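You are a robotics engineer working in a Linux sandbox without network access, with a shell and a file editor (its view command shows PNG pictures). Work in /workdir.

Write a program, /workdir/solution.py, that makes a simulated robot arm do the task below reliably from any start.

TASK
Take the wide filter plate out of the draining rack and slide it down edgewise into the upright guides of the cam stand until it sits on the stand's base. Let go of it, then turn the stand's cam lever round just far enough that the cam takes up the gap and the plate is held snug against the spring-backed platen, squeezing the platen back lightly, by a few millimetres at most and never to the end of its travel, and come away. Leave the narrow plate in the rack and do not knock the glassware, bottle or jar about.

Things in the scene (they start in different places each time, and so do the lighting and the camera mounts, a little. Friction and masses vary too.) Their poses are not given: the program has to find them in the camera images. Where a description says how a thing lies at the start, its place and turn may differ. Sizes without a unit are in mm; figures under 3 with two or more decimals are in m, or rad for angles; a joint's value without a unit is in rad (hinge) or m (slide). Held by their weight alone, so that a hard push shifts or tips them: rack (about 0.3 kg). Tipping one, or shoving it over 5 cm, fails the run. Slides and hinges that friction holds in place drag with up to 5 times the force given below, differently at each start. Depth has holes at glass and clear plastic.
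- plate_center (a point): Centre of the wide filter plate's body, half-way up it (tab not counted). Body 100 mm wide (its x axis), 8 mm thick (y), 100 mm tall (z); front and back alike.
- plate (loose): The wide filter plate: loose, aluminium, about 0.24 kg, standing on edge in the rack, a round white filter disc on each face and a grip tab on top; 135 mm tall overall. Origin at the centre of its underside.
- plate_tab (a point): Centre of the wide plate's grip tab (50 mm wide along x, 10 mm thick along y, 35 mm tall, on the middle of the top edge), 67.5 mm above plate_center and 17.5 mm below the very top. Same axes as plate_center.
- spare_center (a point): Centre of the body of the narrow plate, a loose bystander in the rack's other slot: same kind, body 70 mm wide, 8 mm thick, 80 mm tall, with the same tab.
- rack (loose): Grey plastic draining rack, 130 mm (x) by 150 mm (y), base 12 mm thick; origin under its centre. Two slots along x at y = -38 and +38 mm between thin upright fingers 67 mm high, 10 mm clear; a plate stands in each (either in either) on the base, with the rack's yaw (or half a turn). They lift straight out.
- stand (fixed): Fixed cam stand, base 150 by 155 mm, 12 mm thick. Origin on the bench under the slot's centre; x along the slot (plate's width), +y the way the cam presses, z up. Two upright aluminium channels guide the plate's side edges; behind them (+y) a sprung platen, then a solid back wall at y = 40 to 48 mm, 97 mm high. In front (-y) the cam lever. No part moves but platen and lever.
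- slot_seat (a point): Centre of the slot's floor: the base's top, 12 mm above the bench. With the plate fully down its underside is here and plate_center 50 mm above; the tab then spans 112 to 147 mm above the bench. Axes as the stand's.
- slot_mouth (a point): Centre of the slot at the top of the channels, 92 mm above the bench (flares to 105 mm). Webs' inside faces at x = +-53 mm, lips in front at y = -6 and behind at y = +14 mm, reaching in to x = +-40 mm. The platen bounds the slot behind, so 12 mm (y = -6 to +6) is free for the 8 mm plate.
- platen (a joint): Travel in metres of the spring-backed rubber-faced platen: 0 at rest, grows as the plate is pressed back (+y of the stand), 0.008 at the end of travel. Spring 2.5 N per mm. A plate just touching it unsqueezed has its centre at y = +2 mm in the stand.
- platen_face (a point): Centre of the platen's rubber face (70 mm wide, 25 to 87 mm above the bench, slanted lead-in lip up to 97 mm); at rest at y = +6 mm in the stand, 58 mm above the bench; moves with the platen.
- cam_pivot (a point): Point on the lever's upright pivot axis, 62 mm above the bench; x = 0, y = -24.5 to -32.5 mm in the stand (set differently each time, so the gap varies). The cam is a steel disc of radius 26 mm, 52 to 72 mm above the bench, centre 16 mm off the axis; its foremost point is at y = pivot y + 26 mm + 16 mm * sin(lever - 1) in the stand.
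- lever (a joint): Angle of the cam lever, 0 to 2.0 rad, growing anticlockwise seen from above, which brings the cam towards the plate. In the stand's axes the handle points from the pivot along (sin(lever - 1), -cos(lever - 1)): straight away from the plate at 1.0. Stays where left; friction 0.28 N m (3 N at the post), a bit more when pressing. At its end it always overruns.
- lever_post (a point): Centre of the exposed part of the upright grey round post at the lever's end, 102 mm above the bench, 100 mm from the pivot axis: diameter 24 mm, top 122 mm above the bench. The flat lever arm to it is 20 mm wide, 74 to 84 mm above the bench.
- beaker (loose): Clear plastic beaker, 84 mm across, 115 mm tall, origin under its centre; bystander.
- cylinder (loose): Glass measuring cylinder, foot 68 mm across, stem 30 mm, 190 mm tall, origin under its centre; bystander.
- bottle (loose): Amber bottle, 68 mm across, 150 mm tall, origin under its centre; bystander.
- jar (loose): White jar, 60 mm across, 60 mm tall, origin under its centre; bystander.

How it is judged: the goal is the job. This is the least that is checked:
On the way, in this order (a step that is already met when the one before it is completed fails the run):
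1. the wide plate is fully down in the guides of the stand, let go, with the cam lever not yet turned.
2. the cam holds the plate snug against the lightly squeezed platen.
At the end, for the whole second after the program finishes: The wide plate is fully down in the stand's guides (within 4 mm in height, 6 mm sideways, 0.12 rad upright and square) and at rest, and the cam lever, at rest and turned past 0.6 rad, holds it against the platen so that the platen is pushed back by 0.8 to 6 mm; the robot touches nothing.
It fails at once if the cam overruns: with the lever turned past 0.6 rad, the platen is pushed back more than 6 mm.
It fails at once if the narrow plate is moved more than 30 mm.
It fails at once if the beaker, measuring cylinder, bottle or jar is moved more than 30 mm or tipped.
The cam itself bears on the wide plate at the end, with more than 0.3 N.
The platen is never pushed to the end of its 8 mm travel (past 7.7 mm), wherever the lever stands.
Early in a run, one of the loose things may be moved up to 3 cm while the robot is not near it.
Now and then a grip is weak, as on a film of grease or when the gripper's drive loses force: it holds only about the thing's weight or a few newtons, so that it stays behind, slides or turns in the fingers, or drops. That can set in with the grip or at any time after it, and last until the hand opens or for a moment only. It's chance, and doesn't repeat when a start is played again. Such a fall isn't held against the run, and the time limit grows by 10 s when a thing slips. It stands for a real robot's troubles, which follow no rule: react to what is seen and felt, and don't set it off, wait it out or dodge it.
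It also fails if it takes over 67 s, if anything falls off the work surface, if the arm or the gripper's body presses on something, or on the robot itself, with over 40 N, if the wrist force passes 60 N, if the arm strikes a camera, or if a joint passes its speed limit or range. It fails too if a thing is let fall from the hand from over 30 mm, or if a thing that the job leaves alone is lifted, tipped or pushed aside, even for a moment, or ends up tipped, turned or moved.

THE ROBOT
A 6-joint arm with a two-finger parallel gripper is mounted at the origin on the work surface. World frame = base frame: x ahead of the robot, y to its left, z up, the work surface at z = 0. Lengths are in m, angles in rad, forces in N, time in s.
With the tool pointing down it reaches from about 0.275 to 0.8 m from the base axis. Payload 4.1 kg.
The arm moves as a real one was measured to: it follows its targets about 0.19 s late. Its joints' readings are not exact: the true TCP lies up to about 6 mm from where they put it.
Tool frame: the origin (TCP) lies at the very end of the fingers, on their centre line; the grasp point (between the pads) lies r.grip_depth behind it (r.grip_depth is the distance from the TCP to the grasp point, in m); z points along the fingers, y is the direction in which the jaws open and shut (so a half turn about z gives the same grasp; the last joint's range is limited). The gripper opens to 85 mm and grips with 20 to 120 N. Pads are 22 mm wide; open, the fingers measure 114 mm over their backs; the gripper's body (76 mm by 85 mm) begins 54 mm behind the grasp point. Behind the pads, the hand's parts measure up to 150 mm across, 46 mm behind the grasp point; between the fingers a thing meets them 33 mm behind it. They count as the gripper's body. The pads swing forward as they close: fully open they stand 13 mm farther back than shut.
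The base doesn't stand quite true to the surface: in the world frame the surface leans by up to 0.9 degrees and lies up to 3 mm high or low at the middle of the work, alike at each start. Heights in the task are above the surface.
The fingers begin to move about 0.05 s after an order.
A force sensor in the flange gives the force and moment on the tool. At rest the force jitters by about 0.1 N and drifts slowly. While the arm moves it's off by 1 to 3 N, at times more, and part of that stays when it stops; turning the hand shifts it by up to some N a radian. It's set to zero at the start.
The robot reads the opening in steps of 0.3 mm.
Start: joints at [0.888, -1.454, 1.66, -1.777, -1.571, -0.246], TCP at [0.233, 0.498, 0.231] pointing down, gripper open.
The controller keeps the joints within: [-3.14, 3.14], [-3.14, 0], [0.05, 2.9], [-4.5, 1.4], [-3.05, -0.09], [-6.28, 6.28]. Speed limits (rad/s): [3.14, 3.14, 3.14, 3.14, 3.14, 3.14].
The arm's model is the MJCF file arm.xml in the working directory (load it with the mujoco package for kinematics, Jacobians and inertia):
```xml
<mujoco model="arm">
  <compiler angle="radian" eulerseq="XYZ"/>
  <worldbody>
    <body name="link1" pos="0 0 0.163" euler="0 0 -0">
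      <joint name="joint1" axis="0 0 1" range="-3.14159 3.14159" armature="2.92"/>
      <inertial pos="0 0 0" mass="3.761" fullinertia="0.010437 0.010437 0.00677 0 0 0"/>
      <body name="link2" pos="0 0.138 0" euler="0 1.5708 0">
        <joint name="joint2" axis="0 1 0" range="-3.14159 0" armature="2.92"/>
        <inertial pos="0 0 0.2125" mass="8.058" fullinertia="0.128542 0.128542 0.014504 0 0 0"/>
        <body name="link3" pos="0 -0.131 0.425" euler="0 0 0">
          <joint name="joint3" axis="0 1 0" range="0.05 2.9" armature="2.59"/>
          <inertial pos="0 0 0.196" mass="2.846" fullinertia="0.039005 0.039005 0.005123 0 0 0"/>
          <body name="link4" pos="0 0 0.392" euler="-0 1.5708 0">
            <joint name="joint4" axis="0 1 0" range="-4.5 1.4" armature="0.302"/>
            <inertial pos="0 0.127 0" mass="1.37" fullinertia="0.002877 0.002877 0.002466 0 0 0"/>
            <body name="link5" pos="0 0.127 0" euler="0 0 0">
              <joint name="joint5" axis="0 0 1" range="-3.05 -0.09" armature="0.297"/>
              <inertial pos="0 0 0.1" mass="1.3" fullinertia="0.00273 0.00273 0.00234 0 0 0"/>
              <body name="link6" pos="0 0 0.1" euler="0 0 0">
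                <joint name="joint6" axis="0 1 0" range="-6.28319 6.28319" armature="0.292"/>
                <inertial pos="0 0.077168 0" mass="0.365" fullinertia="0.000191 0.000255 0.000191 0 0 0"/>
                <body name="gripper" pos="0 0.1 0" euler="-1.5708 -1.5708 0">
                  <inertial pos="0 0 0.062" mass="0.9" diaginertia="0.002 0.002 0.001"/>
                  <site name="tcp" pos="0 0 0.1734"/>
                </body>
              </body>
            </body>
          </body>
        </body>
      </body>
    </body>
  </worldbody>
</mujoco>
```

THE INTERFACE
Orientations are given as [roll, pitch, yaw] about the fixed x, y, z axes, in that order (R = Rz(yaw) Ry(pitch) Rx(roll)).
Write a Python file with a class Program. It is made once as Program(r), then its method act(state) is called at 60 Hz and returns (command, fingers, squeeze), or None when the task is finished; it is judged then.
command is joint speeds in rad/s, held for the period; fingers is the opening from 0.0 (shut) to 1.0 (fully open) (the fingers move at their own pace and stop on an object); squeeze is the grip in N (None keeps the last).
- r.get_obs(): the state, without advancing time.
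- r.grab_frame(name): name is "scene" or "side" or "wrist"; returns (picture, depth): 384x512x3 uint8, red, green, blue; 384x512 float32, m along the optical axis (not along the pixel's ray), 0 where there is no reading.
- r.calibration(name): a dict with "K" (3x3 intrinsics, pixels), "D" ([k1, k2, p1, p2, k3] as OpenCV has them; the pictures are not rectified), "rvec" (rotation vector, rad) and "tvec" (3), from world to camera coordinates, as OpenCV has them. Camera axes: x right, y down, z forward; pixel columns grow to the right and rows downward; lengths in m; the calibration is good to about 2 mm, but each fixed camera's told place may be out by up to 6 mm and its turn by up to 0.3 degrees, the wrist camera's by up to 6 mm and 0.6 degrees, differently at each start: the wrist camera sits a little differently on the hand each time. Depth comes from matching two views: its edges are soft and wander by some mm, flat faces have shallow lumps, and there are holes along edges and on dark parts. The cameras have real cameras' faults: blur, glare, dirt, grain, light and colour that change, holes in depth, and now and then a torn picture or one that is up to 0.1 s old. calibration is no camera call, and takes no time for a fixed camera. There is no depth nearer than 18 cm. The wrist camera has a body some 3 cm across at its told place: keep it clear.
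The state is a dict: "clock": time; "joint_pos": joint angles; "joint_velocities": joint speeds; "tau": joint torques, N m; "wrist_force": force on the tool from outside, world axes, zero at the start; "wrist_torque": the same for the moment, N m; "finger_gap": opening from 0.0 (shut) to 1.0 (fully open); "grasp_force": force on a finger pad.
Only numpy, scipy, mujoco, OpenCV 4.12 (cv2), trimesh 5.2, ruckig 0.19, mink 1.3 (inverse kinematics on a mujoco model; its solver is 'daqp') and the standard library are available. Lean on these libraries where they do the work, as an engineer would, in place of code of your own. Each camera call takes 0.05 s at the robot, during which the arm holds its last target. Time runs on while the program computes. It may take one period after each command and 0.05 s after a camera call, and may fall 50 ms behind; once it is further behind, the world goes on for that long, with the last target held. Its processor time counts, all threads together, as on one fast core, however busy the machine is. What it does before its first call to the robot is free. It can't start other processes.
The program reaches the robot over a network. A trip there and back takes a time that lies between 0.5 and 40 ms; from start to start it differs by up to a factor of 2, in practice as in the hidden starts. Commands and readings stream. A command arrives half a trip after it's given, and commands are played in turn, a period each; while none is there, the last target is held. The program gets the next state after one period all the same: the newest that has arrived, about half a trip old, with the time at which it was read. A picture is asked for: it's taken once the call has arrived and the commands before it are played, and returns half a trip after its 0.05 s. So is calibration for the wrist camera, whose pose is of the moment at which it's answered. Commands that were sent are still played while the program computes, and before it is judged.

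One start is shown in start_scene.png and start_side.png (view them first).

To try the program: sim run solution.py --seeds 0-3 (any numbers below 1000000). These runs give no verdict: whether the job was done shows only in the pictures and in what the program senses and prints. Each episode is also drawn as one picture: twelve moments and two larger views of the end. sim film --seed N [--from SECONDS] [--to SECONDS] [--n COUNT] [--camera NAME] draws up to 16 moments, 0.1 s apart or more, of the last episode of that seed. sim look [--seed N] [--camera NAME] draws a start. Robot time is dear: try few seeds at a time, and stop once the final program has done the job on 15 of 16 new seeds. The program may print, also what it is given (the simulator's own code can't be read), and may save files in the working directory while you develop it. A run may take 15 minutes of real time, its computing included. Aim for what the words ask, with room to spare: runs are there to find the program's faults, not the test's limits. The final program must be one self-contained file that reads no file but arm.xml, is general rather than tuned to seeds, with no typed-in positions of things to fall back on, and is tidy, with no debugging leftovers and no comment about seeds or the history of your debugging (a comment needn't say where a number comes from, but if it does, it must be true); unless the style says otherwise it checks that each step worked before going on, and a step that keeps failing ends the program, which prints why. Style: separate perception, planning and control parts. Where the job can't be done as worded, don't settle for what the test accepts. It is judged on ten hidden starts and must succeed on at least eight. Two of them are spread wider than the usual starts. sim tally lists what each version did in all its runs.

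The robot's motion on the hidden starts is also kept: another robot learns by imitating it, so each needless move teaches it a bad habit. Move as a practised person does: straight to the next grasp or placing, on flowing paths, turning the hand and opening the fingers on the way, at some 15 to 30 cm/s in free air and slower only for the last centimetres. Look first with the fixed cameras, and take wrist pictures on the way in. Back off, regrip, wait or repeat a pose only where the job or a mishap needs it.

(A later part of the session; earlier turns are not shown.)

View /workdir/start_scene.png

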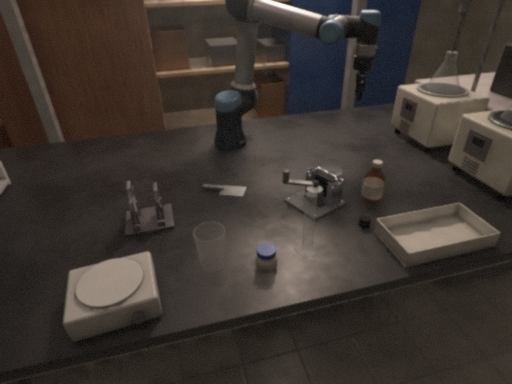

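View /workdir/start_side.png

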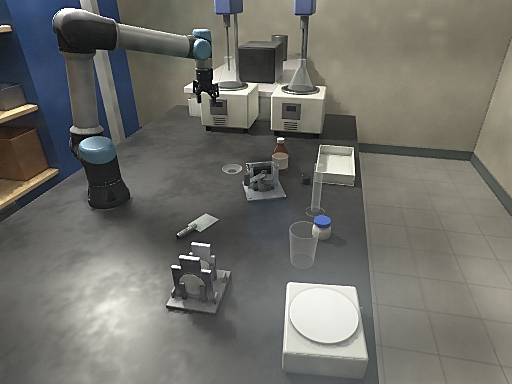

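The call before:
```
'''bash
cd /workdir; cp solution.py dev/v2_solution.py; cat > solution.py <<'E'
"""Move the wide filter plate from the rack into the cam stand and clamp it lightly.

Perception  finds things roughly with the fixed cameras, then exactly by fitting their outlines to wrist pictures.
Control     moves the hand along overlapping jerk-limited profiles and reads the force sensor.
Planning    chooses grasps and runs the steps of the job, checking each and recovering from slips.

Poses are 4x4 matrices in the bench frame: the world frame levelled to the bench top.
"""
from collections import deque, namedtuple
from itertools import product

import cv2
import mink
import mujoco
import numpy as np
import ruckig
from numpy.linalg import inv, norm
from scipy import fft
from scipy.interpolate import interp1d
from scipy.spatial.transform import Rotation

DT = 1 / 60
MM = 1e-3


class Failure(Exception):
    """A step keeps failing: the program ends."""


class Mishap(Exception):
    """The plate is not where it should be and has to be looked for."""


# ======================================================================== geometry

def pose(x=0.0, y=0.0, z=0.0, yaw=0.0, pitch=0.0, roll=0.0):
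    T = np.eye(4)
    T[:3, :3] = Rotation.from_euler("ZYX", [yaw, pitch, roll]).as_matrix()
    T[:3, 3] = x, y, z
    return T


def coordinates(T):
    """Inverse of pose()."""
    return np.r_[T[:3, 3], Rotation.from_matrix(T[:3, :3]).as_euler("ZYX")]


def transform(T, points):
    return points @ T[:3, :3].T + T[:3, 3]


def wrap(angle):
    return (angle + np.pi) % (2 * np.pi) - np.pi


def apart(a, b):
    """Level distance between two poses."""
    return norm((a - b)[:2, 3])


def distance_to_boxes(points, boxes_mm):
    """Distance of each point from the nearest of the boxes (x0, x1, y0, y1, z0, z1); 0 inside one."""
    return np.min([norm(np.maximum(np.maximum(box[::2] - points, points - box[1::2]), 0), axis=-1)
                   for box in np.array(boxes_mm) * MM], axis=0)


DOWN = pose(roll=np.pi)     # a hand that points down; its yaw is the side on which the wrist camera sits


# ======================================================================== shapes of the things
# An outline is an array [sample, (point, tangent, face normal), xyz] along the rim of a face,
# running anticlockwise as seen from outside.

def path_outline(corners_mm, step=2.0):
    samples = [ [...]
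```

            spectra.append(np.conj(fft.rfft2(np.roll(padded, (-28, -28), (1, 2)))))
        self.spectra = np.array(spectra)

    def find(self, points, centre, yaw=0.0, yaw_range=np.pi):
        """Best (x, y, yaw) within the arm's reach in the window round `centre`, and its score."""
        corner = np.asarray(centre) - np.array(self.shape) * self.CELL / 2
        cells = np.c_[np.searchsorted(self.LAYERS, points[:, 2]) - 1,
                      np.round((points[:, :2] - corner) / self.CELL)].astype(int)
        occupied = np.zeros((len(self.LAYERS) - 1, *self.shape), np.float32)
        occupied[tuple(cells[((cells >= 0) & (cells < occupied.shape)).all(1)].T)] = 1
        tried = np.flatnonzero(np.abs(wrap(self.YAWS - yaw)) <= yaw_range)
        scores = fft.irfft2(np.einsum("alij,lij->aij", self.spectra[tried], fft.rfft2(occupied)))
        places = corner + np.moveaxis(np.indices(self.shape), 0, -1) * self.CELL
        scores *= norm(places, axis=-1) < 0.85
        a, i, j = np.unravel_index(scores.argmax(), scores.shape)
        return np.r_[places[i, j], wrap(self.YAWS[tried[a]])], scores[a, i, j]


# Edge detectors: each looks along the outline's normals in the image and gives, per sample, the offset in pixels
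# at which it sees the edge, and a weight.

def along(pixels, normals, offsets):
    return pixels[:, None] + normals[:, None] * offsets[:, None]


def best_step(inside, outside, offsets):
    """Where, nearest the middle, three `inside` pixels are followed by three `outside` ones."""
    def triple(a):
        return (a[:, :-2] + a[:, 1:-1] + a[:, 2:]) / 3
    strength = triple(inside)[:, :-3] * triple(outside)[:, 3:]
    middles = offsets[2:-3] + 0.5
    best = (strength - 0.01 * np.abs(middles)).argmax(1)
    peak = strength[np.arange(len(best)), best]
    return middles[best], np.where(peak > 0.35, peak, 0)


def depth_edges(view, outline, pixels, normals, reach):
    offsets = np.arange(-reach - 3, reach + 4)
    rise = view.rise(outline, along(pixels, normals, offsets))
    hole = np.isnan(rise)
    inside = np.where(hole, 0.2, np.clip(1.6 - np.abs(rise) / 0.005, 0, 1))
    outside = np.where(hole, 0.3, np.clip(-rise / 0.005 - 0.4, 0, 1))
    return best_step(inside, outside, offsets)


def hole_edges(view, outline, pixels, normals, reach):
    """For things too near for depth, whose hole in the depth is a little larger than they are."""
    offsets = np.arange(-reach - 3, reach + 4)
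    hole = (sample(view.depth, along(pixels, normals, offsets)) == 0).astype(float)
    offset, weight = best_step(hole, 1 - hole, offsets)
    return offset - 1.5, weight


def picture_edges(view, outline, pixels, normals, reach):
    offsets = np.arange(-reach - 0.75, reach + 0.8, 0.25)
    profile = sample(view.grey, along(pixels, normals, offsets), cv2.INTER_LINEAR)
    slope = np.abs(profile[:, 4:] - profile[:, :-4])
    peak, best = slope.max(1), slope.argmax(1)
    crest = np.maximum(slope - 0.7 * peak[:, None], 0)
    found = (best > 0) & (best < slope.shape[1] - 1) & (peak > 2)
    return crest @ offsets[2:-2] / (crest.sum(1) + 1e-9), found * np.minimum(peak / 10, 1)


def blend(first, second):
    weight = first[1] + second[1]
    return (first[0] * first[1] + second[0] * second[1]) / (weight + 1e-9), weight


def near_edges(*search):
    """Picture edges, backed up by the depth's holes where the picture has no contrast."""
    offset, weight = hole_edges(*search)
    return blend(picture_edges(*search), (offset, 0.15 * weight))


def exposed_edges(view, outline, pixels, normals, reach):
    """Picture edges that the depth shows to be in sight, backed up by the depth's own steps."""
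    rise = view.rise(outline, along(pixels, normals, np.arange(-3, 5)))
    in_sight = (np.abs(rise[:, 0]) < 0.008) & (rise[:, -1] < -0.003)
    dropped = np.nan_to_num(np.clip(rise / np.minimum(rise[:, -1:], -0.003), 0, 1), nan=0.5)
    outward = np.cross(outline[:, 1], outline[:, 2])
    silhouette = ((outline[:, 0] - view.camera[:3, 3]) * outward).sum(1) > -0.01
    offset, weight = blend(picture_edges(view, outline, pixels, normals, reach), (4.5 - dropped.sum(1), 0.2 * silhouette))
    return offset, in_sight * weight


SOLID_STAGES = [(depth_edges, 14), (depth_edges, 8), (depth_edges, 4), (exposed_edges, 2.5), (exposed_edges, 2)]
NEAR_STAGES = [(hole_edges, 16), (hole_edges, 8), (hole_edges, 4), (near_edges, 2), (near_edges, 2)]


def fit_outline(view, model, guess, spread, stages=SOLID_STAGES):
    """Adjust the parameters of `model` (parameters -> outline) so that it lies on the edges seen.

    Returns them and, per outline sample, whether an edge was found there.
    """
    x = np.array(guess, float)
    prior = np.diag(4 / np.square(spread))
    for detector, reach in stages:
        outline = model(x)
        pixels = view.project(outline[:, 0])
        tangents = view.project(outline[:, 0] + 1e-4 * outline[:, 1]) - pixels
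        normals = tangents[:, ::-1] * (-1, 1) / (norm(tangents, axis=1, keepdims=True) + 1e-12)
        offset, weight = detector(view, outline, pixels, normals, reach)
        jacobian = np.array([((view.project(model(x + nudge)[:, 0]) - pixels) * normals).sum(1) / 1e-5
                             for nudge in 1e-5 * np.eye(len(x))]).T
        step = np.zeros(len(x))
        for scale in reach * np.array([0.8, 0.6, 0.4, 0.3, 0.3]):
            robust = weight / (1 + ((offset - jacobian @ step) / scale) ** 2)
            step = np.linalg.solve(jacobian.T @ (jacobian * robust[:, None]) + prior,
                                   jacobian.T @ (robust * offset) + prior @ (guess - x))
        x += step
    return x, (weight > 0) & (np.abs(offset - jacobian @ step) < 1.2)


class Perception:
    """Cameras in, poses out. A find_ method returns None when the view does not show the thing."""

    REACH_CENTRE = (0.52, 0.0)      # middle of the window that covers the bench in front of the arm

    def __init__(self, robot):
        self.robot = robot
        self.rack_far, self.stand_far = (BulkFinder(bulk, (180, 320)) for bulk in (RACK_BULK, STAND_BULK))
        self.rack_near, self.stand_near, self.face_near = (BulkFinder(bulk, (64, 64))
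                                                           for bulk in (RACK_BULK, STAND_BULK, FACE_BULK))
        self.lenses = {}
        self.bench = self.mount = self.columns = None

    # ------------------------------------------------------------------ fixed cameras

    def fixed_view(self, name):
        calibration = self.robot.calibration(name)
        if name not in self.lenses:
            self.lenses[name] = Lens(calibration)
        return View(self.lenses[name], *self.robot.grab_frame(name), [told_pose(calibration)]).level()

    def survey(self):
        """Rough poses of the rack and the stand, or None. Also sets the bench frame and maps the obstacles."""
        views = [self.fixed_view(name) for name in ("scene", "side")]
        self.bench = pose(*np.mean([coordinates(view.ground) for view in views], 0))
        self.columns = self.unseen_columns(views)
        points = np.vstack([view.cloud() for view in views])
        points = points[points[:, 2] > BulkFinder.LAYERS[0]]
        (rack, rack_score), (stand, stand_score) = (finder.find(points, self.REACH_CENTRE)
                                                    for finder in (self.rack_far, self.stand_far))
        if rack_score < 100 or stand_score < 200 or norm(rack[:2] - stand[:2]) < 0.12:
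            return None
        return pose(*rack[:2], yaw=rack[2]), pose(*stand[:2], yaw=stand[2])

    def unseen_columns(self, views):
        """Points of the space, standing on the bench, that no camera sees through. This takes in glass."""
        places = np.mgrid[-0.45:0.45:0.009, -0.7:0.7:0.009].reshape(2, -1).T + self.REACH_CENTRE
        depths = [cv2.medianBlur(view.depth, 3) for view in views]
        layers = []
        for height in np.arange(0.02, 0.19, 0.02):
            points = np.c_[places, np.full(len(places), height)]
            for view, depth in zip(views, depths):
                if len(points):
                    behind = sample(depth, view.project(points)[None])[0] - transform(inv(view.camera), points)[:, 2]
                    points = points[behind < 0.02]
            places = points[:, :2]
            layers.append(points + (0, 0, 0.01))
        return np.vstack(layers)

    # ------------------------------------------------------------------ wrist camera

    def calibrate_wrist(self, hand_in_world):
        """Find where the wrist camera really sits from its picture of the open fingers. The arm must be at rest."""
        calibration = self.robot.calibration("wrist")
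        self.lenses["wrist"] = Lens(calibration)
        told = inv(hand_in_world) @ told_pose(calibration)
        view = View(self.lenses["wrist"], *self.robot.grab_frame("wrist"), [told])
        shift, seen = fit_outline(view, lambda x: placed(pose(*x), PAD_OUTLINE), np.zeros(4),
                                  [0.005, 0.005, 0.005, 0.006], NEAR_STAGES)
        self.mount = inv(pose(*shift)) @ told
        return seen.mean() > 0.4 and norm(shift[:3]) < 0.014

    def wrist_view(self, arm):
        picture, depth = self.robot.grab_frame("wrist")
        arm.sense(self.robot.get_obs())
        trail = [hand @ self.mount for hand in arm.hand_poses_ago(0.05 + np.linspace(0, 0.1, 11))]
        return View(self.lenses["wrist"], picture, depth, trail).level()

    def find_rack(self, view, rough):
        """Poses of the rack and of the wide plate standing in it."""
        x, y, _, yaw = coordinates(rough)[:4]
        guess, _ = self.rack_near.find(view.cloud(stride=2), (x, y), yaw, 0.5)

        def frames(p):
            rack = pose(p[0], p[1], 0, p[2])
            return (rack, rack @ pose(p[3], RACK_SLOT_Y + p[4], BASE_TOP, p[5]),
                    rack @ pose(p[6], p[7] - RACK_SLOT_Y, BASE_TOP))

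        def model(p):
            return np.vstack([placed(*part) for part in zip(frames(p), (RACK_OUTLINE, WIDE_OUTLINE, NARROW_OUTLINE))])

        p, seen = fit_outline(view, model, np.r_[guess, np.zeros(5)], [0.02, 0.02, 0.2, 0.003, 0.001, 0.02, 0.01, 0.001])
        on_rack, on_plate, _ = np.split(seen, np.cumsum([len(RACK_OUTLINE), len(WIDE_OUTLINE)]))
        rack, plate, _ = frames(p)
        if on_plate.sum() < 35 or on_rack.sum() < 20 or not self.shows_shoulder(view, plate):
            return None
        to_bench = view.to_bench(rack, rough)
        return to_bench @ rack, to_bench @ plate

    @staticmethod
    def shows_shoulder(view, plate):
        """Whether a shoulder of the plate, upright at this pose, is seen at the right height."""
        for side in (1, -1):
            line = placed(plate, path_outline([(31 * side, 0, 100), (45 * side, 0, 100)], 1.0))
            if np.mean(np.abs(view.rise(line, view.project(line[:, 0])[:, None])) < 0.003) > 0.6:
                return True
        return False

    def find_stand(self, view, rough, search):
        """The stand, and the y of a plate fully down in it (else None). With `search`, `rough` may be centimetres out."""
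        x, y, _, yaw = coordinates(inv(view.ground) @ rough.frame)[:4]
        lever = rough.lever
        if search:
            points = view.cloud(stride=2)
            (x, y, yaw), _ = self.stand_near.find(points, (x, y), yaw, 0.3)
            u, v, w = transform(inv(pose(x, y, 0, yaw) @ pose(y=PIVOT_Y)), points).T
            on_lever = (np.abs(w - 0.1) < 0.025) & (np.abs(np.hypot(u, v) - 0.08) < 0.03) & (v < -0.01)
            if on_lever.sum() > 20:
                lever = 1 + np.median(np.arctan2(u, -v)[on_lever])

        def stand_at(p):
            return Stand(pose(p[0], p[1], 0, p[2]), p[3], p[4])

        def model(p):
            stand = stand_at(p)
            return np.vstack([placed(stand.frame, STAND_OUTLINE), placed(stand.lever_frame(), LEVER_OUTLINE)])

        p, seen = fit_outline(view, model, [x, y, yaw, rough.pivot_y, lever], [0.02, 0.02, 0.2, 0.004, 0.2])
        on_stand, on_lever = np.split(seen, [len(STAND_OUTLINE)])
        stand = stand_at(p)
        if on_stand.sum() < 45 or on_lever.sum() < 40 or abs(stand.pivot_y - PIVOT_Y) > PIVOT_SPREAD + 0.0015:
            return None
        plate_y = self.seated_plate_y(view, stand)
        return stand._replace(frame=view.to_bench(stand.frame, rough.frame) @ stand.frame), plate_y

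    def seated_plate_y(self, view, stand):
        seat = stand.seat()
        p, seen = fit_outline(view, lambda p: placed(seat @ pose(p[0], p[1], 0, p[2]), WIDE_OUTLINE),
                              [0, max(TOUCH_Y + stand.squeeze(), 0), 0], [0.004, 0.006, 0.03], SOLID_STAGES[1:])
        return p[1] if seen.sum() >= 20 and self.shows_shoulder(view, seat @ pose(p[0], p[1], 0, p[2])) else None

    def find_slip(self, view, grasp):
        """The hand's pose in the frame of a plate held edge-on by its tab, if the plate has slid or turned."""
        def steps(image, full):
            slope = cv2.blur(cv2.Sobel(image, -1, 0, 1, ksize=1), (9, 1))
            return np.sqrt(np.minimum(cv2.dilate(np.abs(slope), np.ones((2, 1), np.uint8)) / full, 1))

        in_picture = steps(view.grey, 30)
        in_depth = steps(np.maximum(cv2.medianBlur(view.depth, 3), 0.18), 0.04)
        corners = [(0.050, 0.0, 1.5 * in_depth), (0.050, 0.100, in_picture), (0.025, 0.100, 0.5 * in_picture),
                   (0.025, 0.135, in_picture), (-0.025, 0.135, in_picture)]
        pad_z = BODY_HEIGHT + 0.018
        to_camera = inv(grasp @ self.mount)

        def best(*ranges):
            shift, slide, pitch = (a.ravel() for a in np.meshgrid(*ranges))
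            score = -np.abs(shift) / 0.012 - np.abs(slide) / 0.1 - np.abs(pitch)
            for x, z, image in corners:
                turned = (x + 1j * (z - pad_z)) * np.exp(-1j * pitch)
                points = np.c_[turned.real + shift, np.zeros(len(shift)), turned.imag + pad_z + slide]
                score += sample(image, view.lens.project(transform(to_camera, points))[None])[0]
            i = score.argmax()
            return score[i], pose(shift[i], 0, pad_z + slide[i], pitch=pitch[i]) @ pose(z=-pad_z)

        in_place, _ = best(np.arange(-2, 2.1, 0.5) * MM, np.arange(-2, 2.1, 0.5) * MM, np.arange(-0.015, 0.02, 0.005))
        if in_place > 3.6:
            return None
        moved, plate = best(np.arange(-3, 4) * MM, np.arange(-32, 14) * MM, np.arange(-0.3, 0.31, 0.008))
        return inv(plate) @ grasp if moved > in_place + 0.7 else None

    def find_loose_plate(self, view):
        """Pose of the wide plate lying or leaning anywhere with a face in sight; its -y is that face's normal."""
        best, best_share = None, 0.35
        for points in view.flat_faces():
            centre = points.mean(0)
            _, spread, axes = np.linalg.svd(points - centre, full_matrices=False)
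            spread /= np.sqrt(len(points))
            if not (0.02 < spread[0] < 0.045 and spread[2] < 0.0015):
                continue
            normal = axes[2] * np.sign(axes[2] @ (view.camera[:3, 3] - centre))
            plane = np.eye(4)
            plane[:3] = np.c_[axes[0], np.cross(normal, axes[0]), normal, centre]
            guess, _ = self.face_near.find(transform(inv(plane), points) + (0, 0, 0.04), (0, 0))

            def face(p):
                return plane @ pose(p[0], p[1], 0, p[2])

            p, seen = fit_outline(view, lambda p: placed(face(p), FACE_OUTLINE), guess, [0.02, 0.02, 0.2])
            share = min(seen.mean(), 1.5 * seen[FACE_OUTLINE[:, 0, 1] > BODY_HEIGHT].mean())
            if share > best_share:
                best, best_share = view.ground @ face(p) @ PLATE_IN_FACE, share
        return best


# ======================================================================== control

class Profile:
    """Jerk-limited motion of a few coordinates towards a target that may be changed at any time."""

    def __init__(self, size, acceleration, jerk):
        self.generator = ruckig.Ruckig(size, DT)
        self.input, self.plan = ruckig.InputParameter(size), ruckig.Trajectory(size)
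        self.input.synchronization = ruckig.Synchronization.Phase
        self.input.max_acceleration, self.input.max_jerk = [acceleration] * size, [jerk] * size
        self.reset(np.zeros(size))

    def reset(self, position):
        self.position, self.target = np.array(position), np.array(position)
        self.velocity = self.acceleration = np.zeros(len(position))
        self.time_left = 0.0

    def aim(self, target, speed, duration=None):
        self.target = np.atleast_1d(target).astype(float)
        way = np.abs(self.target - self.position)
        request = self.input
        request.current_position, request.target_position = list(self.position), list(self.target)
        request.current_velocity, request.current_acceleration = list(self.velocity), list(self.acceleration)
        request.max_velocity = list(speed * np.maximum(way / max(norm(way), 1e-9), 0.4))
        request.minimum_duration = duration or None
        self.generator.calculate(request, self.plan)
        self.time_left = self.plan.duration

    def brake(self):
        speed = norm(self.velocity)
        self.aim(self.position + self.velocity * (speed / (2 * self.input.max_acceleration[0]) + 0.12), speed + 0.01)

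    def step(self):
        if self.time_left > 0:
            self.time_left = max(self.time_left - DT, 0.0)
            self.position, self.velocity, self.acceleration = map(
                np.array, self.plan.at_time(self.plan.duration - self.time_left))
        return self.position


class Kinematics:
    """One set of joint angles, with the hand's pose in the bench frame."""

    def __init__(self, model):
        self.configuration = mink.Configuration(model)
        self.task = mink.FrameTask("tcp", "site", position_cost=1.0, orientation_cost=1.0)
        self.limits = [mink.ConfigurationLimit(model, min_distance_from_limits=0.05),
                       mink.VelocityLimit(model, {model.joint(i).name: 2.4 for i in range(model.njnt)})]
        self.bench = np.eye(4)

    @property
    def joints(self):
        return self.configuration.q

    def at(self, joints):
        self.configuration.update(joints)
        return self

    def frame(self, name="tcp", kind="site"):
        return inv(self.bench) @ self.configuration.get_transform_frame_to_world(name, kind).as_matrix()

    def advance(self, hand, seconds):
        """Move the joints towards a hand pose; returns their speeds."""
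        self.task.set_target(mink.SE3.from_matrix(self.bench @ hand))
        speeds = mink.solve_ik(self.configuration, [self.task], seconds, "daqp", damping=1e-6, limits=self.limits)
        self.configuration.integrate_inplace(speeds, seconds)
        return speeds


class Arm:
    """Steers a frame fixed to the hand. Level travel, height and turn each have a profile, so that they can overlap."""

    FULL_OPENING = 0.085

    def __init__(self):
        model = mujoco.MjModel.from_xml_path("arm.xml")
        self.commanded, self.scratch = Kinematics(model), Kinematics(model)
        self.travel, self.height, self.turn = Profile(2, 0.7, 4.0), Profile(1, 0.7, 5.0), Profile(3, 3.0, 16.0)
        self.hand_in_frame = None
        self.yielded = np.zeros(2)
        self.opening, self.squeeze = self.FULL_OPENING, 30.0
        self.history = deque(maxlen=30)
        self.raw_force, self.force_zero = np.zeros(3), np.zeros(3)

    # ------------------------------------------------------------------ sensing

    def sense(self, state):
        if not self.history or state["clock"] > self.state["clock"]:
            self.history.append(state)
            self.raw_force += 0.6 * (state["wrist_force"] - self.raw_force)

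    @property
    def state(self):
        return self.history[-1]

    @property
    def gap(self):
        return self.state["finger_gap"] * self.FULL_OPENING

    @property
    def force(self):
        return self.raw_force - self.force_zero

    def tare(self):
        self.force_zero = np.mean([state["wrist_force"] for state in list(self.history)[-10:]], axis=0)

    def hand(self):
        """The hand's measured pose."""
        return self.scratch.at(self.state["joint_pos"]).frame()

    def hand_poses_ago(self, seconds):
        clocks, joints = (np.array([state[key] for state in self.history]) for key in ("clock", "joint_pos"))
        return [self.scratch.at(q).frame()
                for q in interp1d(clocks, joints, axis=0)(np.maximum(clocks[-1] - seconds, clocks[0]))]

    def velocity(self):
        ahead = self.scratch.at(self.state["joint_pos"] + 0.01 * self.state["joint_velocities"]).frame()
        return (ahead - self.hand())[:3, 3] / 0.01

    # ------------------------------------------------------------------ steering

    def engage(self, bench):
        self.commanded.bench = self.scratch.bench = bench
        self.commanded.at(self.state["joint_pos"])
        self.steer(DOWN)

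    def steer(self, hand_in_frame):
        """From now on steer the frame in which the hand has this pose. The profiles must be at rest."""
        self.hand_in_frame, self.yielded = hand_in_frame, np.zeros(2)
        now = coordinates(self.commanded.frame() @ inv(hand_in_frame))
        self.travel.reset(now[:2])
        self.height.reset(now[2:3])
        self.turn.reset(now[3:])

    def head_for(self, hand, speed):
        """Travel and turn towards a hand pose, leaving the height as it is."""
        goal = coordinates(hand @ inv(self.hand_in_frame))
        self.travel.aim(goal[:2] - self.yielded, speed)
        self.turn.aim(goal[3:], 1.4, 0.85 * self.travel.time_left)

    def slide_to(self, hand, speed):
        """Go to a hand pose in a straight line."""
        way = hand[:3, 3] - self.commanded.frame()[:3, 3]
        self.head_for(hand, speed * norm(way[:2]) / norm(way) + 1e-4)
        self.height.aim(hand[2, 3], speed * abs(way[2]) / norm(way) + 1e-4)

    def brake(self):
        for profile in (self.travel, self.height, self.turn):
            profile.brake()

    def halt(self):
        """Stop at once at the height where the arm is now, which is short of its target."""
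        self.steer(self.hand_in_frame)
        self.height.reset(self.hand()[2:3, 3])

    def give_way(self, threshold):
        """Let the level position yield to a sideways force beyond `threshold`."""
        push = self.force[:2]
        if norm(push) > threshold:
            self.yielded += push * (1 - threshold / norm(push)) * 0.0005 * DT

    def time_left(self):
        return max(self.travel.time_left, self.height.time_left, self.turn.time_left)

    def command(self):
        speeds = np.zeros(6)
        if self.hand_in_frame is not None:
            frame = pose(*(self.travel.step() + self.yielded), *self.height.step(), *self.turn.step())
            speeds = self.commanded.advance(frame @ self.hand_in_frame, DT)
        return speeds, self.opening / self.FULL_OPENING, self.squeeze


# ======================================================================== planning

CRUISE, RISE = 0.28, 0.2
LOOK_HEIGHT = 0.25
SQUEEZE, SQUEEZE_RANGE = 0.003, (0.0018, 0.005)
HALF_TURN = pose(yaw=np.pi)
POST_FORK = pose(y=-LEVER_LENGTH, z=0.093, yaw=np.pi / 2) @ DOWN    # in the lever's frame, camera towards the cam

# `hand` is the hand's pose in the plate's frame, `width` what it grips across.
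Grasp = namedtuple("Grasp", "hand width force")
TAB_GRASP = Grasp(pose(z=BODY_HEIGHT) @ DOWN, TAB_THICKNESS, 30.0)


def facing(frame, other):
    """`frame`, or the same after half a turn about its z, whichever has its x nearer that of `other`."""
    return frame if frame[:3, 0] @ other[:3, 0] >= 0 else frame @ HALF_TURN


def lean(hand):
    return np.arccos(np.clip(-hand[2, 2], -1, 1))


def raised(T, height):
    """The same pose at another height."""
    return pose(z=height - T[2, 3]) @ T


def clear_height(columns, start, end, margin):
    """Height at which the plate's lowest edge safely passes everything near the straight way between two poses."""
    offsets, way = columns[:, :2] - start[:2, 3], (end - start)[:2, 3]
    share = np.clip(offsets @ way / max(way @ way, 1e-9), 0, 1)
    near = (norm(offsets - share[:, None] * way, axis=1) < margin) & (norm(offsets, axis=1) > 0.075)
    tops = np.sort(columns[near, 2])
    return max(tops[-3] if len(tops) > 2 else 0, NARROW_TOP) + 0.03


class RegraspPlanner:
    """Chooses how to take a fallen plate by its tab so that it can go into the stand without being put down."""

    STAND_OFF = pose(z=-0.06)

    def __init__(self, arm, plate, stand, obstacles):
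        self.arm, self.plate, self.stand = arm, plate, stand
        self.obstacles = obstacles[distance_to_boxes(transform(inv(plate), obstacles), PLATE_BULK) > 0.008]

    @staticmethod
    def candidates():
        for pitch, yaw in product((0, 0.5, -0.5, 0.9, -0.9), (0, np.pi)):
            across_faces = pose(z=0.118, pitch=pitch) @ pose(z=-0.018, yaw=yaw) @ DOWN
            yield TAB_GRASP._replace(hand=across_faces)
        for roll, yaw in product((0.8, 1.05, 1.3), (np.pi / 2, -np.pi / 2)):
            across_edges = pose(y=0.003 - 0.011 * np.cos(roll), z=0.111, roll=roll) @ pose(z=-0.0034, yaw=yaw) @ DOWN
            yield Grasp(across_edges, TAB_WIDTH, 100.0)

    def best(self):
        """A grasp and the turn of the plate about its own z with which to seat it, or None."""
        def effort(option):
            grasp, turn = option
            take, put = self.plate @ grasp.hand, self.stand.seat() @ turn @ grasp.hand
            yaws = [coordinates(hand @ DOWN)[3] for hand in (self.arm.hand(), take, put, self.stand.frame @ DOWN)]
            return lean(take) + 1.2 * lean(put) + 0.05 * np.abs(np.diff(yaws)).sum()

        for grasp, turn in sorted(product(self.candidates(), (np.eye(4), HALF_TURN)), key=effort):
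            take, put = self.plate @ grasp.hand, self.stand.seat() @ turn @ grasp.hand
            before = take @ self.STAND_OFF
            if (lean(take) < 1.1 and self.hand_fits(take, grasp) and self.hand_fits(before, grasp)
                    and self.hand_fits(put, grasp._replace(width=0.0))
                    and self.arm_follows([raised(before, 0.3), before, take, raised(take, 0.3), raised(put, 0.3), put])):
                return grasp, turn
        return None

    def hand_fits(self, hand, grasp):
        inner = grasp.width / MM / 2
        fingers = [(-11, 11, inner, inner + 22, -58, -5), (-11, 11, -inner - 22, -inner, -58, -5)]
        for boxes, floor in ((fingers, -0.003), (HAND_BULK, 0.008)):
            corners = np.array([c for box in boxes for c in product(box[:2], box[2:4], box[4:])]) * MM
            if transform(hand, corners)[:, 2].min() < floor:
                return False
        return np.sum(distance_to_boxes(transform(inv(hand), self.obstacles), fingers + HAND_BULK) < 0.003) < 4

    def arm_follows(self, hands):
        """Whether the arm can pass through these hand poses with its wrist clear of itself and of everything else."""
        arm = self.arm.scratch.at(self.arm.commanded.joints)
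        for goal in hands:
            for way_point in np.linspace(coordinates(arm.frame() @ DOWN), coordinates(goal @ DOWN), 9)[1:]:
                for _ in range(3):
                    arm.advance(pose(*way_point) @ DOWN, 0.2)
                if norm(arm.frame() - pose(*way_point) @ DOWN) > 0.005 or not (
                        0.35 < arm.joints[2] < 2.6 and -2.55 < arm.joints[4] < -0.6):
                    return False
            for link in ("link4", "link5", "link6"):
                centre = arm.frame(link, "body")[:3, 3]
                if centre[2] < 0.09 or norm(centre[:2]) < 0.2 or np.sum(norm(self.obstacles - centre, axis=1) < 0.08) > 3:
                    return False
        return True


class Program:
    """The job as a sequence of steps. Each step is a generator that yields once per control period."""

    def __init__(self, robot):
        self.arm = Arm()
        self.eyes = Perception(robot)
        self.rack = self.stand = None
        self.pivot_readings = []
        self.grasp = None           # how the plate is held, while it is
        self.script = self.job()

    def act(self, state):
        self.arm.sense(state)
        try:
            next(self.script)
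        except StopIteration:
            return None
        return self.arm.command()

    def job(self):
        try:
            yield from self.look_round()
            yield from self.seat_plate()
            yield from self.clamp()
        except Failure as failure:
            print("Stopped:", failure)

    # ------------------------------------------------------------------ waiting and looking

    def until(self, condition, timeout=10.0):
        """Wait for a condition, watching the grip meanwhile. Returns whether it was met."""
        for _ in range(round(timeout / DT)):
            if self.grasp and self.arm.gap < self.grasp.width / 2:
                raise Mishap("the plate has slipped out of the fingers")
            if condition():
                return True
            yield
        return False

    def pause(self, seconds):
        yield from self.until(lambda: False, seconds)

    def come_to_rest(self, speed=0.01):
        yield from self.until(lambda: self.arm.time_left() == 0)
        yield from self.until(lambda: norm(self.arm.velocity()) < speed, 0.6)

    def look(self):
        return self.eyes.wrist_view(self.arm)

    def look_at(self, frame):
        """Hold the hand upright over a place and take a picture."""
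        self.arm.height.aim(LOOK_HEIGHT, RISE)
        yield from self.until(lambda: self.arm.height.position[0] > LOOK_HEIGHT - 0.05)
        self.arm.head_for(frame @ DOWN, CRUISE)
        yield from self.come_to_rest()
        return self.look()

    def note_stand(self, stand, view):
        """Take over a sighting of the stand. The pivot's place is the median of those from steady pictures."""
        if view.level_drift < 0.01:
            self.pivot_readings.append(stand.pivot_y)
        self.stand = stand._replace(pivot_y=np.median(self.pivot_readings or [stand.pivot_y]))

    def inspect_stand(self):
        """Look at the stand from above; returns the y of the plate if that is fully down in it."""
        for _ in range(3):
            view = yield from self.look_at(self.stand.frame)
            found = self.eyes.find_stand(view, self.stand, search=self.stand.lever < 0.6)
            if found:
                self.note_stand(found[0], view)
                return found[1]
        raise Failure("the wrist camera does not show the stand")

    def home_in(self, locate, hover, sink_speed):
        """Finish a travel over a thing while sinking to `hover` above the goal, correcting the aim by wrist pictures.

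        `locate` takes a view and returns the hand's goal, or None. The first picture, taken in level flight, fixes the
        goal's height; the next, taken while sinking nearly straight down, fixes its place. Returns the goal, or None.
        """
        arm = self.arm
        yield from self.until(lambda: arm.travel.time_left < 0.25 and arm.height.time_left == 0)
        height_known = False
        for _ in range(7):
            view = self.look()
            goal = locate(view)
            if goal is not None:
                arm.head_for(goal, CRUISE)
                arm.height.aim(goal[2, 3] + hover, sink_speed)
                height_known |= view.height_drift < 0.002
                if height_known and view.level_drift < 0.002 + 0.4 * view.height_drift:
                    yield from self.until(lambda: max(arm.travel.time_left, arm.turn.time_left) < 0.25)
                    return goal
            yield
            yield from self.until(lambda: arm.travel.time_left == 0 and norm(arm.velocity()[:2]) < 0.02, 1.5)
        return None

    # ------------------------------------------------------------------ the plate

    def look_round(self):
        arm = self.arm
        if not any(self.eyes.calibrate_wrist(arm.hand()) for _ in range(4)):
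            raise Failure("the wrist camera does not show the fingers")
        found = next(filter(None, (self.eyes.survey() for _ in range(4))), None)
        if found is None:
            raise Failure("the fixed cameras do not show the rack and the stand")
        self.rack, self.stand = found[0], Stand(found[1], PIVOT_Y, 0.0)
        arm.engage(self.eyes.bench)
        yield

    def seat_plate(self):
        fetch = self.take_from_rack
        for _ in range(4):
            try:
                yield from fetch()
                if self.grasp:
                    yield from self.put_in_stand()
                    yield from self.let_go()
                return
            except Mishap as mishap:
                print("Recovering:", mishap)
                fetch = self.recover
        raise Failure("the plate could not be brought into the stand in four tries")

    def take_from_rack(self):
        arm = self.arm

        def locate(view):
            found = self.eyes.find_rack(view, self.rack)
            if found is None:
                return None
            self.rack, plate = found
            return facing(plate, self.stand.frame) @ TAB_GRASP.hand

        arm.head_for(facing(self.rack @ pose(y=RACK_SLOT_Y), self.stand.frame) @ DOWN, CRUISE)
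        arm.height.aim(LOOK_HEIGHT, RISE, arm.travel.time_left / 2)
        arm.opening = 0.042
        goal = yield from self.home_in(locate, 0.073, 0.075)
        if goal is None:
            raise Mishap("the wrist camera does not show the wide plate in the rack")
        arm.tare()
        arm.height.aim(goal[2, 3], 0.15)
        yield from self.until(lambda: arm.hand()[2, 3] < goal[2, 3] + 0.012 or arm.force[2] > 10)
        if arm.force[2] > 10:
            arm.halt()
            raise Mishap("the fingers struck something on the way to the tab")
        yield from self.grip(TAB_GRASP)

    def grip(self, grasp):
        """Close on the tab. A grip that stays weak is opened and taken again."""
        arm = self.arm
        for _ in range(3):
            arm.opening, arm.squeeze = 0.0, grasp.force
            firm = yield from self.until(lambda: arm.state["grasp_force"] > 0.7 * grasp.force
                                         and arm.gap < grasp.width + 0.002, 0.7)
            if abs(arm.gap - grasp.width) > 0.004:
                break
            if firm:
                self.grasp = grasp
                return
            arm.opening = grasp.width + 0.015
            yield from self.pause(0.25)
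        raise Mishap("the fingers found no firm hold on the tab")

    def put_in_stand(self):
        for _ in range(3):
            yield from self.carry()
            if (yield from self.insert()):
                return
            print("Recovering: the plate caught on the guides")
        raise Failure("the plate keeps catching on the guides")

    def seated_hand(self):
        return self.stand.seat() @ self.grasp.hand

    def carry(self):
        """Lift the plate, bring it over the slot and start it down towards the guides."""
        arm = self.arm
        hover = FLARE_TOP - BASE_TOP + 0.008
        held_upright = self.grasp.width == TAB_THICKNESS and abs(self.grasp.hand[0, 0]) > 0.92
        lifted_upright = held_upright and lean(arm.hand()) < 0.1

        def locate(view):
            slipped = self.eyes.find_slip(view, TAB_GRASP.hand) if self.grasp.hand[0, 0] > 0 else None
            if slipped is not None:
                self.grasp = self.grasp._replace(hand=slipped)
            found = self.eyes.find_stand(view, self.stand, search=True)
            if found is None:
                return None
            self.note_stand(found[0], view)
            return self.seated_hand()

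        margin, hang = (0.075, self.grasp.hand[2, 3]) if lifted_upright else (0.13, 0.13)
        top = clear_height(self.eyes.columns, arm.hand(), self.stand.frame, margin) + hang
        arm.height.aim(top, RISE if lifted_upright else 0.12)
        yield from self.until(lambda: arm.height.position[0] > top - 0.045)
        arm.head_for(self.seated_hand(), CRUISE)
        if held_upright:
            yield from self.until(lambda: arm.turn.time_left < 0.25)
            if (yield from self.home_in(locate, hover, 0.065)) is None:
                raise Failure("the wrist camera does not show the stand")
        else:
            yield from self.until(lambda: arm.time_left() < 0.2)
            arm.height.aim(self.seated_hand()[2, 3] + hover, 0.1)
            yield from self.come_to_rest()

    def insert(self):
        """Lower the plate, slowly through the mouth and onto the base. Returns whether it went well into the guides."""
        arm = self.arm
        seat = self.seated_hand()[2, 3]
        as_planned = self.grasp is TAB_GRASP
        doubt = 0.004 if as_planned else 0.012

        def height():
            return arm.hand()[2, 3] - seat

        def sink(to, speed, done, limit):
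            def stop():
                arm.give_way(3.0)
                return arm.force[2] > limit or done()
            arm.height.aim(seat + to, speed)
            yield from self.until(stop)
            return arm.force[2] > limit

        arm.tare()
        _ = ((yield from sink(0, 0.05 if as_planned else 0.018, lambda: height() < MOUTH - BASE_TOP + 0.008 - doubt, 10))
             or (yield from sink(doubt, 0.12 if as_planned else 0.05, lambda: arm.height.time_left < 0.1, 10))
             or (yield from sink(-doubt - 0.002, 0.016, lambda: height() < -doubt, 4 if as_planned else 7)))
        arm.halt()
        return height() < 0.04

    def let_go(self):
        """Release the plate, set off for the lever and check on the way that the plate stands on the base."""
        arm = self.arm
        width, upright = self.grasp.width, lean(arm.hand()) < 0.1
        self.grasp = None
        arm.opening = max(0.046, width + 0.014)
        yield from self.until(lambda: arm.gap > width + 0.003, 1.0)
        plate_y = None
        if upright:
            arm.height.aim(0.18 + self.stand.frame[2, 3], RISE)
            yield from self.until(lambda: arm.height.position[0] > arm.height.target[0] - 0.025)
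            arm.head_for(self.stand.lever_frame() @ POST_FORK, CRUISE)
            yield from self.pause(0.28)
            view = self.look()
            found = self.eyes.find_stand(view, self.stand, search=False)
            if found:
                self.note_stand(self.stand._replace(pivot_y=found[0].pivot_y), view)
                plate_y = found[1]
        if plate_y is None and (yield from self.inspect_stand()) is None:
            raise Mishap("the plate is not fully down in the stand")

    def recover(self):
        """Look for the plate round where it was lost. Ends with it in the hand, or found seated in the stand."""
        arm = self.arm
        self.grasp = None
        landing = (arm.hand()[:3, 3] + 0.35 * arm.velocity())[:2]
        spot = pose(*landing, yaw=coordinates(arm.hand() @ DOWN)[3])
        arm.brake()
        arm.opening = max(arm.gap + 0.012, 0.042)
        yield from self.pause(0.3)
        for offset in ((-0.02, 0), (-0.02, 0.13), (-0.02, -0.13), (-0.15, 0), (0.1, 0)):
            place = spot @ pose(*offset)
            place[:2, 3] *= np.clip(norm(place[:2, 3]), 0.33, 0.76) / norm(place[:2, 3])
            view = yield from self.look_at(place)
            if apart(place, self.rack) < 0.2 and self.eyes.find_rack(view, self.rack):
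                return (yield from self.take_from_rack())
            plate = self.eyes.find_loose_plate(view)
            if plate is None and apart(spot, self.stand.frame) > 0.05:
                continue
            near_stand = plate is None or apart(plate, self.stand.frame) < 0.05
            if (near_stand or not self.pivot_readings) and (yield from self.inspect_stand()) is not None:
                return
            if plate is not None:
                return (yield from self.take_fallen(plate, view))
        raise Failure("the plate is nowhere to be seen")

    def take_fallen(self, plate, view):
        arm = self.arm
        seen, columns = view.cloud(stride=3), self.eyes.columns
        modelled = np.any([norm(columns[:, :2] - frame[:2, 3], axis=1) < 0.13
                           for frame in (self.rack, self.stand.frame) if apart(frame, plate) < 0.25], axis=0)
        obstacles = np.vstack([transform(view.ground, seen[seen[:, 2] > 0.006]), columns[np.broadcast_to(~modelled, len(columns))]])
        choice = RegraspPlanner(arm, plate, self.stand, obstacles).best()
        if choice is None:
            raise Failure("the fallen plate's tab cannot be reached")
        grasp, turn = choice
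        take = plate @ grasp.hand
        before = take @ RegraspPlanner.STAND_OFF
        arm.opening = grasp.width + 0.016
        arm.head_for(before, CRUISE)
        yield from self.until(lambda: arm.time_left() < 0.3)
        arm.height.aim(before[2, 3], RISE)
        yield from self.until(lambda: arm.time_left() == 0)
        arm.slide_to(take @ pose(z=-0.008), 0.08)
        yield from self.come_to_rest(0.02)
        arm.tare()
        arm.slide_to(take @ pose(z=0.006 if grasp.width == TAB_WIDTH else 0), 0.012)
        yield from self.until(lambda: arm.time_left() == 0 or norm(arm.force) > 5)
        if grasp.width == TAB_WIDTH:
            arm.halt()
            arm.slide_to(arm.hand() @ pose(z=-0.004), 0.05)
        yield from self.come_to_rest()
        yield from self.grip(grasp._replace(hand=turn @ inv(plate) @ arm.hand()))

    # ------------------------------------------------------------------ the lever

    def clamp(self):
        for _ in range(3):
            yield from self.turn_lever(self.stand.lever_for(SQUEEZE))
            squeeze = yield from self.come_away()
            if SQUEEZE_RANGE[0] < squeeze < SQUEEZE_RANGE[1]:
                print(f"Done: the plate is clamped, the platen pushed back by about {squeeze / MM:.1f} mm.")
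                return
            print(f"Recovering: the platen is pushed back by {squeeze / MM:.1f} mm")
        raise Failure("the cam could not be set to a light squeeze")

    def turn_lever(self, angle):
        """Fork the post loosely, so that small errors in the arc raise no force, and swing it round the pivot."""
        arm = self.arm
        post = self.stand.lever_frame() @ POST_FORK
        arm.opening = 0.046
        arm.head_for(post, CRUISE)
        yield from self.until(lambda: max(arm.travel.time_left, arm.turn.time_left) < 0.3)
        arm.height.aim(post[2, 3], 0.14)
        arm.tare()
        yield from self.until(lambda: arm.hand()[2, 3] < post[2, 3] + 0.02 or arm.force[2] > 15)
        if arm.force[2] > 15:
            arm.halt()
            return
        arm.opening, arm.squeeze = POST_WIDTH + 0.003, 60.0
        yield from self.until(lambda: arm.time_left() == 0)
        arm.steer(POST_FORK)
        arm.turn.aim(arm.turn.position + (angle - self.stand.lever, 0, 0), 0.9)
        yield from self.until(lambda: arm.time_left() == 0 or norm(arm.force) > 35)
        arm.brake()
        yield from self.come_to_rest()
        x, y, _ = transform(inv(self.stand.frame @ pose(y=self.stand.pivot_y)), arm.hand()[:3, 3])
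        self.stand = self.stand._replace(lever=1 + np.arctan2(x, -y))

    def come_away(self):
        """Leave the post, rise, and return the squeeze that the cam is seen to give."""
        arm = self.arm
        arm.opening = 0.046
        yield from self.until(lambda: arm.gap > POST_WIDTH + 0.005, 1.0)
        arm.steer(DOWN)
        arm.height.aim(LOOK_HEIGHT, RISE)
        yield from self.come_to_rest(0.04)
        found = self.eyes.find_stand(self.look(), self.stand, search=False)
        if found and found[1] is not None:
            self.stand, plate_y = found[0]._replace(pivot_y=self.stand.pivot_y), found[1]
        else:
            plate_y = yield from self.inspect_stand()
        if plate_y is None:
            raise Failure("the plate is no longer fully down in the stand")
        return np.average([self.stand.squeeze(), plate_y - TOUCH_Y], weights=[2, 1])
E
python - <<'E'
s=open('/workdir/dev/rec.py').read()
s=s.replace("a.commanded.q.copy()","a.commanded.joints.copy()").replace("'until','pause','arrive'","'until','pause','come_to_rest','seat_plate','put_in_stand','clamp','sink'")
s=s.replace("tuple(o) if isinstance(o,tuple) else o,time","plain(o),time").replace("class Tap:","def plain(o): return tuple(plain(x) for x in o) if isinstance(o,tuple) else o\nclass Tap:")
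s=s.replace("s.rec['bench']=","s.rec['columns']=s.eyes.columns;s.rec['bench']=")
open('/workdir/dev/rec.py','w').write(s)
s=open('/workdir/dev/show.py').read()
s=s.replace("A=S.Arm();A.bench=d['bench']","A=S.Arm();A.scratch.bench=d['bench'];A.hand_pose=lambda q:A.scratch.at(q).frame()")
open('/workdir/dev/show.py','w').write(s)
E
cat > dev/replay.py <<'E'
from show import *
import os,time
E=S.Perception(None)
fo=S.fit_outline;cnt=[]
def g(*a):
    o=fo(*a);cnt.append(int(o[1].sum()));return o
S.fit_outline=g
for f in sorted(glob.glob('data/run_*'),key=os.path.getmtime)[-int(sys.argv[1]):]:
    d=pickle.load(open(f,'rb'));L=S.Lens(d['cal']['wrist']);E.mount=d['mount'];print(f)
    for t,n,a,k,o,c in d['calls']:
        if n in('find_rack','find_stand'):
            v=S.View(L,*d['frames'][a[0][1]][1],a[0][2]).level();cnt.clear();t0=time.time()
            if n=='find_rack': r=E.find_rack(v,a[1]);x=''
            else:
                r=E.find_stand(v,S.Stand(*a[1]),**k);x=(fmt(E.find_slip(v,S.TAB_GRASP.hand)) if k['search'] else 'cam %.1f'%(r[0].squeeze()*1e3+2) if r else '')
            print('  ',n,fmt(r),cnt,x,'%.3f'%(time.time()-t0))
E
python dev/replay.py 8
```

```text
data/run_671_44_11565.pkl
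   find_rack ([ 501.  -156.3   -3.7 -471.5  -14.1    4.5], [ 516.9 -123.4    8.4 -485.9  -14.     4.7]) [270]  0.043
   find_rack ([ 502.6 -163.8   -3.8 -459.1  -13.8    3.8], [ 519.3 -131.3    8.3 -465.8  -13.8    3.9]) [310]  0.038
   find_stand (([ 667.5   39.4   -2.4 -119.1  -14.7    1.6], -25.5, 16.4), None) [255, 0] None 0.064
   find_stand (([ 671.8   44.4   -2.2 -120.2  -14.     2.3], -24.7, 27.7), None) [366, 0] None 0.045
   find_stand (([ 670.9   43.5    1.  -131.7  -13.2    2.1], -24.6, 32.2), None) [361, 0] None 0.046
   find_stand (([ 671.1   44.     0.9 -120.8  -13.     2.1], -24.6, 34.7), None) [354, 0] None 0.047
   find_stand (([ 671.5   43.6    0.5 -122.1  -13.2    1.9], -24.8, 35.7), 1.2) [265, 25] cam -7.9 0.029
   find_stand (([ 666.    43.3   -3.7 -122.1   -6.5   -8.8], -24.9, 1019.2), 5.4) [307, 77] cam 5.4 0.032
data/run_512_11_11569.pkl
   find_rack ([ 550.6 -318.1    8.6 -287.4   -8.6  -15.1], [ 561.  -281.5   20.  -287.5   -8.6  -15.1]) [442]  0.029
   find_rack ([ 552.  -324.1    8.4 -284.    -8.1  -15.3], [ 562.3 -287.6   19.8 -285.6   -8.1  -15.3]) [454]  0.032
   find_stand (([510.4  15.2   5.1 -75.7  -7.7 -13.9], -26.0, 156.3), None) [346, 1] None 0.040
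   find_stand (([512.5  10.3   5.7 -82.2  -8.2 -13.4], -26.4, 160.3), None) [389, 0] None 0.030
   find_stand (([512.5  10.6   5.7 -82.8  -8.4 -13.4], -26.4, 156.1), None) [384, 3] None 0.031
   find_stand (([511.8  10.8   5.3 -84.6  -8.4 -13.5], -26.4, 150.3), -0.0) [299, 61] cam -8.4 0.022
   find_stand (([509.7  13.3   4.7 -83.1 -12.   -8.4], -26.5, 1110.3), 4.7) [385, 204] cam 5.3 0.019
data/run_475_187_11570.pkl
   find_rack ([  524.7  -269.9     7.6 -2794.1     0.2     1.6], [  537.4  -305.3    19.7 -2796.7     0.2     1.6]) [435]  0.026
   find_rack ([  524.1  -270.1     7.7 -2791.9    -0.2     1.9], [  537.1  -305.9    19.7 -2793.9    -0.2     1.9]) [455]  0.028
   find_rack ([  524.   -270.1     7.4 -2792.7     0.      1.7], [  536.7  -306.     19.5 -2791.9     0.      1.7]) [445]  0.027
   find_stand (([474.  186.5   9.  215.7  -6.    3.4], -28.0, 302.9), None) [337, 0] None 0.030
   find_stand (([474.8 187.3   9.  212.5  -6.4   4.2], -28.2, 296.4), None) [418, 0] None 0.029
   find_stand (([474.1 187.1   8.4 207.   -5.9   4. ], -28.1, 303.5), -0.7) [263, 56] cam -8.4 0.021
   find_stand (([470.6 185.5   7.6 206.3  -4.7  -4.7], -27.6, 1248.2), 4.3) [343, 208] cam 6.3 0.022
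data/run_655_90_11567.pkl
   find_rack ([  609.1  -339.8     5.5 -3082.7     2.8     8.3], [  611.8  -377.4    17.8 -3086.1     2.8     8.3]) [462]  0.028
   find_rack ([  607.4  -338.3     5.3 -3072.6     2.6     8.7], [  609.7  -376.     17.6 -3076.3     2.6     8.7]) [425]  0.031
   find_stand (([654.5  89.4   4.6 439.2  -4.3  -6.9], -29.0, 82.8), None) [343, 0] None 0.031
   find_stand (([655.4  89.5   4.6 432.4  -4.8  -6.7], -28.7, 93.3), None) [411, 0] None 0.032
   find_stand (([655.4  89.7   4.6 431.4  -4.5  -6.6], -28.7, 93.5), None) [414, 0] None 0.030
   find_stand (([655.2  89.4   4.1 433.8  -4.2  -6.7], -28.8, 82.2), 0.5) [299, 60] cam -11.5 0.023
   find_stand (([651.9  87.4   4.6 434.2  -4.5 -10.7], -28.3, 1255.8), 4.7) [368, 203] cam 5.7 0.020
data/run_497_264_13946.pkl
   find_rack ([ 488.9 -249.     2.3 -434.8  -10.4   -5.8], [ 504.7 -214.4   14.1 -444.4  -10.5   -5.7]) [460]  0.028
   find_rack ([ 489.1 -252.7    2.8 -430.5  -10.1   -6.3], [ 504.4 -218.    14.6 -438.5  -10.1   -6.2]) [461]  0.027
   find_rack ([ 489.3 -252.6    2.9 -436.6  -10.3   -6.4], [ 504.7 -217.9   14.7 -442.4  -10.3   -6.3]) [448]  0.027
   find_stand (([496.1 264.3   1.2  35.6 -11.   -3.6], -28.4, 89.2), None) [328, 0] None 0.034
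   find_stand (([497.4 264.1   1.4  30.5 -11.5  -2.9], -29.5, 91.5), None) [388, 0] None 0.032
   find_stand (([497.  264.    1.   30.3 -11.4  -2.9], -29.3, 96.4), None) [381, 0] None 0.031
   find_stand (([496.2 264.1   1.5  31.1 -11.1  -3.1], -29.4, 86.0), 0.1) [273, 58] cam -12.0 0.020
   find_stand (([493.7 264.9   0.6  33.6 -11.8  -1.7], -29.5, 1302.7), 5.0) [341, 204] cam 5.3 0.021
data/run_678_19_13835.pkl
   find_rack ([ 517.4 -369.2    1.4 2733.8    8.4    5.7], [ 503.6 -403.5   13.6 2726.5    8.4    5.7]) [387]  0.026
   find_rack ([ 517.1 -373.3    1.8 2734.6    8.5    6.2], [ 502.9 -408.6   14.  2736.1    8.5    6.3]) [429]  0.025
   find_stand (([676.4  19.8   1.  -76.5  -9.6  -4.6], -28.9, 266.4), None) [352, 0] None 0.028
   find_stand (([677.6  19.3   1.2 -80.8 -10.3  -3.9], -29.1, 273.1), None) [405, 0] None 0.029
   find_stand (([677.5  19.4   1.4 -86.1 -10.   -4.1], -29.4, 280.0), 0.0) [308, 66] cam -9.9 0.021
   find_stand (([673.7  18.7  -0.  -82.1 -11.2  -9.5], -29.3, 1292.9), 4.9) [363, 200] cam 5.3 0.020
data/run_710_29_14058.pkl
   find_rack ([ 475.  -265.1   -0.1  203.2    1.    -5.5], [ 467.2 -227.8   11.7  203.2    1.    -5.5]) [397]  0.032
   find_rack ([ 474.1 -265.6   -0.2  204.7    1.1   -5.8], [ 466.1 -228.4   11.6  200.3    1.1   -5.8]) [456]  0.033
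   find_rack ([ 474.  -265.6    0.3  205.3    1.4   -5.5], [ 465.6 -228.4   12.   205.1    1.4   -5.5]) [448]  0.041
   find_stand (([709.2  29.7   0.1  95.6  -3.8  -1.8], -27.1, 32.6), None) [365, 0] None 0.048
   find_stand (([709.8  29.1   0.2  89.7  -4.2  -1.3], -27.6, 29.9), None) [418, 0] None 0.032
   find_stand (([709.3  28.9   0.2  88.6  -3.7  -1.6], -27.5, 20.7), 0.3) [319, 50] cam -10.8 0.022
   find_stand (([705.5  28.4   0.3  90.7  -3.3  -8.2], -27.6, 1194.9), 5.3) [370, 212] cam 5.5 0.022
data/run_690_134_14061.pkl
   find_rack ([ 445.5 -284.8    2.4 2886.     2.2   10. ], [ 435.4 -321.5   14.8 2881.2    2.2   10. ]) [380]  0.029
   find_rack ([ 446.5 -292.2    2.2 2886.4    1.9   10.4], [ 436.6 -329.1   14.6 2881.6    1.9   10.4]) [432]  0.039
   find_stand (([690.6 137.8   3.2  10.9  -4.6  -5.3], -24.2, 57.5), None) [350, 0] None 0.038
   find_stand (([690.3 133.9   3.7   6.7  -5.4  -5.1], -25.2, 46.1), None) [399, 0] None 0.041
   find_stand (([690.4 133.9   3.7   6.6  -5.9  -5.4], -25.2, 47.1), None) [396, 0] None 0.039
   find_stand (([689.9 134.3   3.3   4.4  -5.5  -5.5], -25.6, 42.3), -0.7) [292, 56] cam -8.7 0.035
   find_stand (([688.2 133.7   1.9   5.2 -13.2 -10.2], -25.0, 1064.4), 5.1) [378, 198] cam 6.0 0.036
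```

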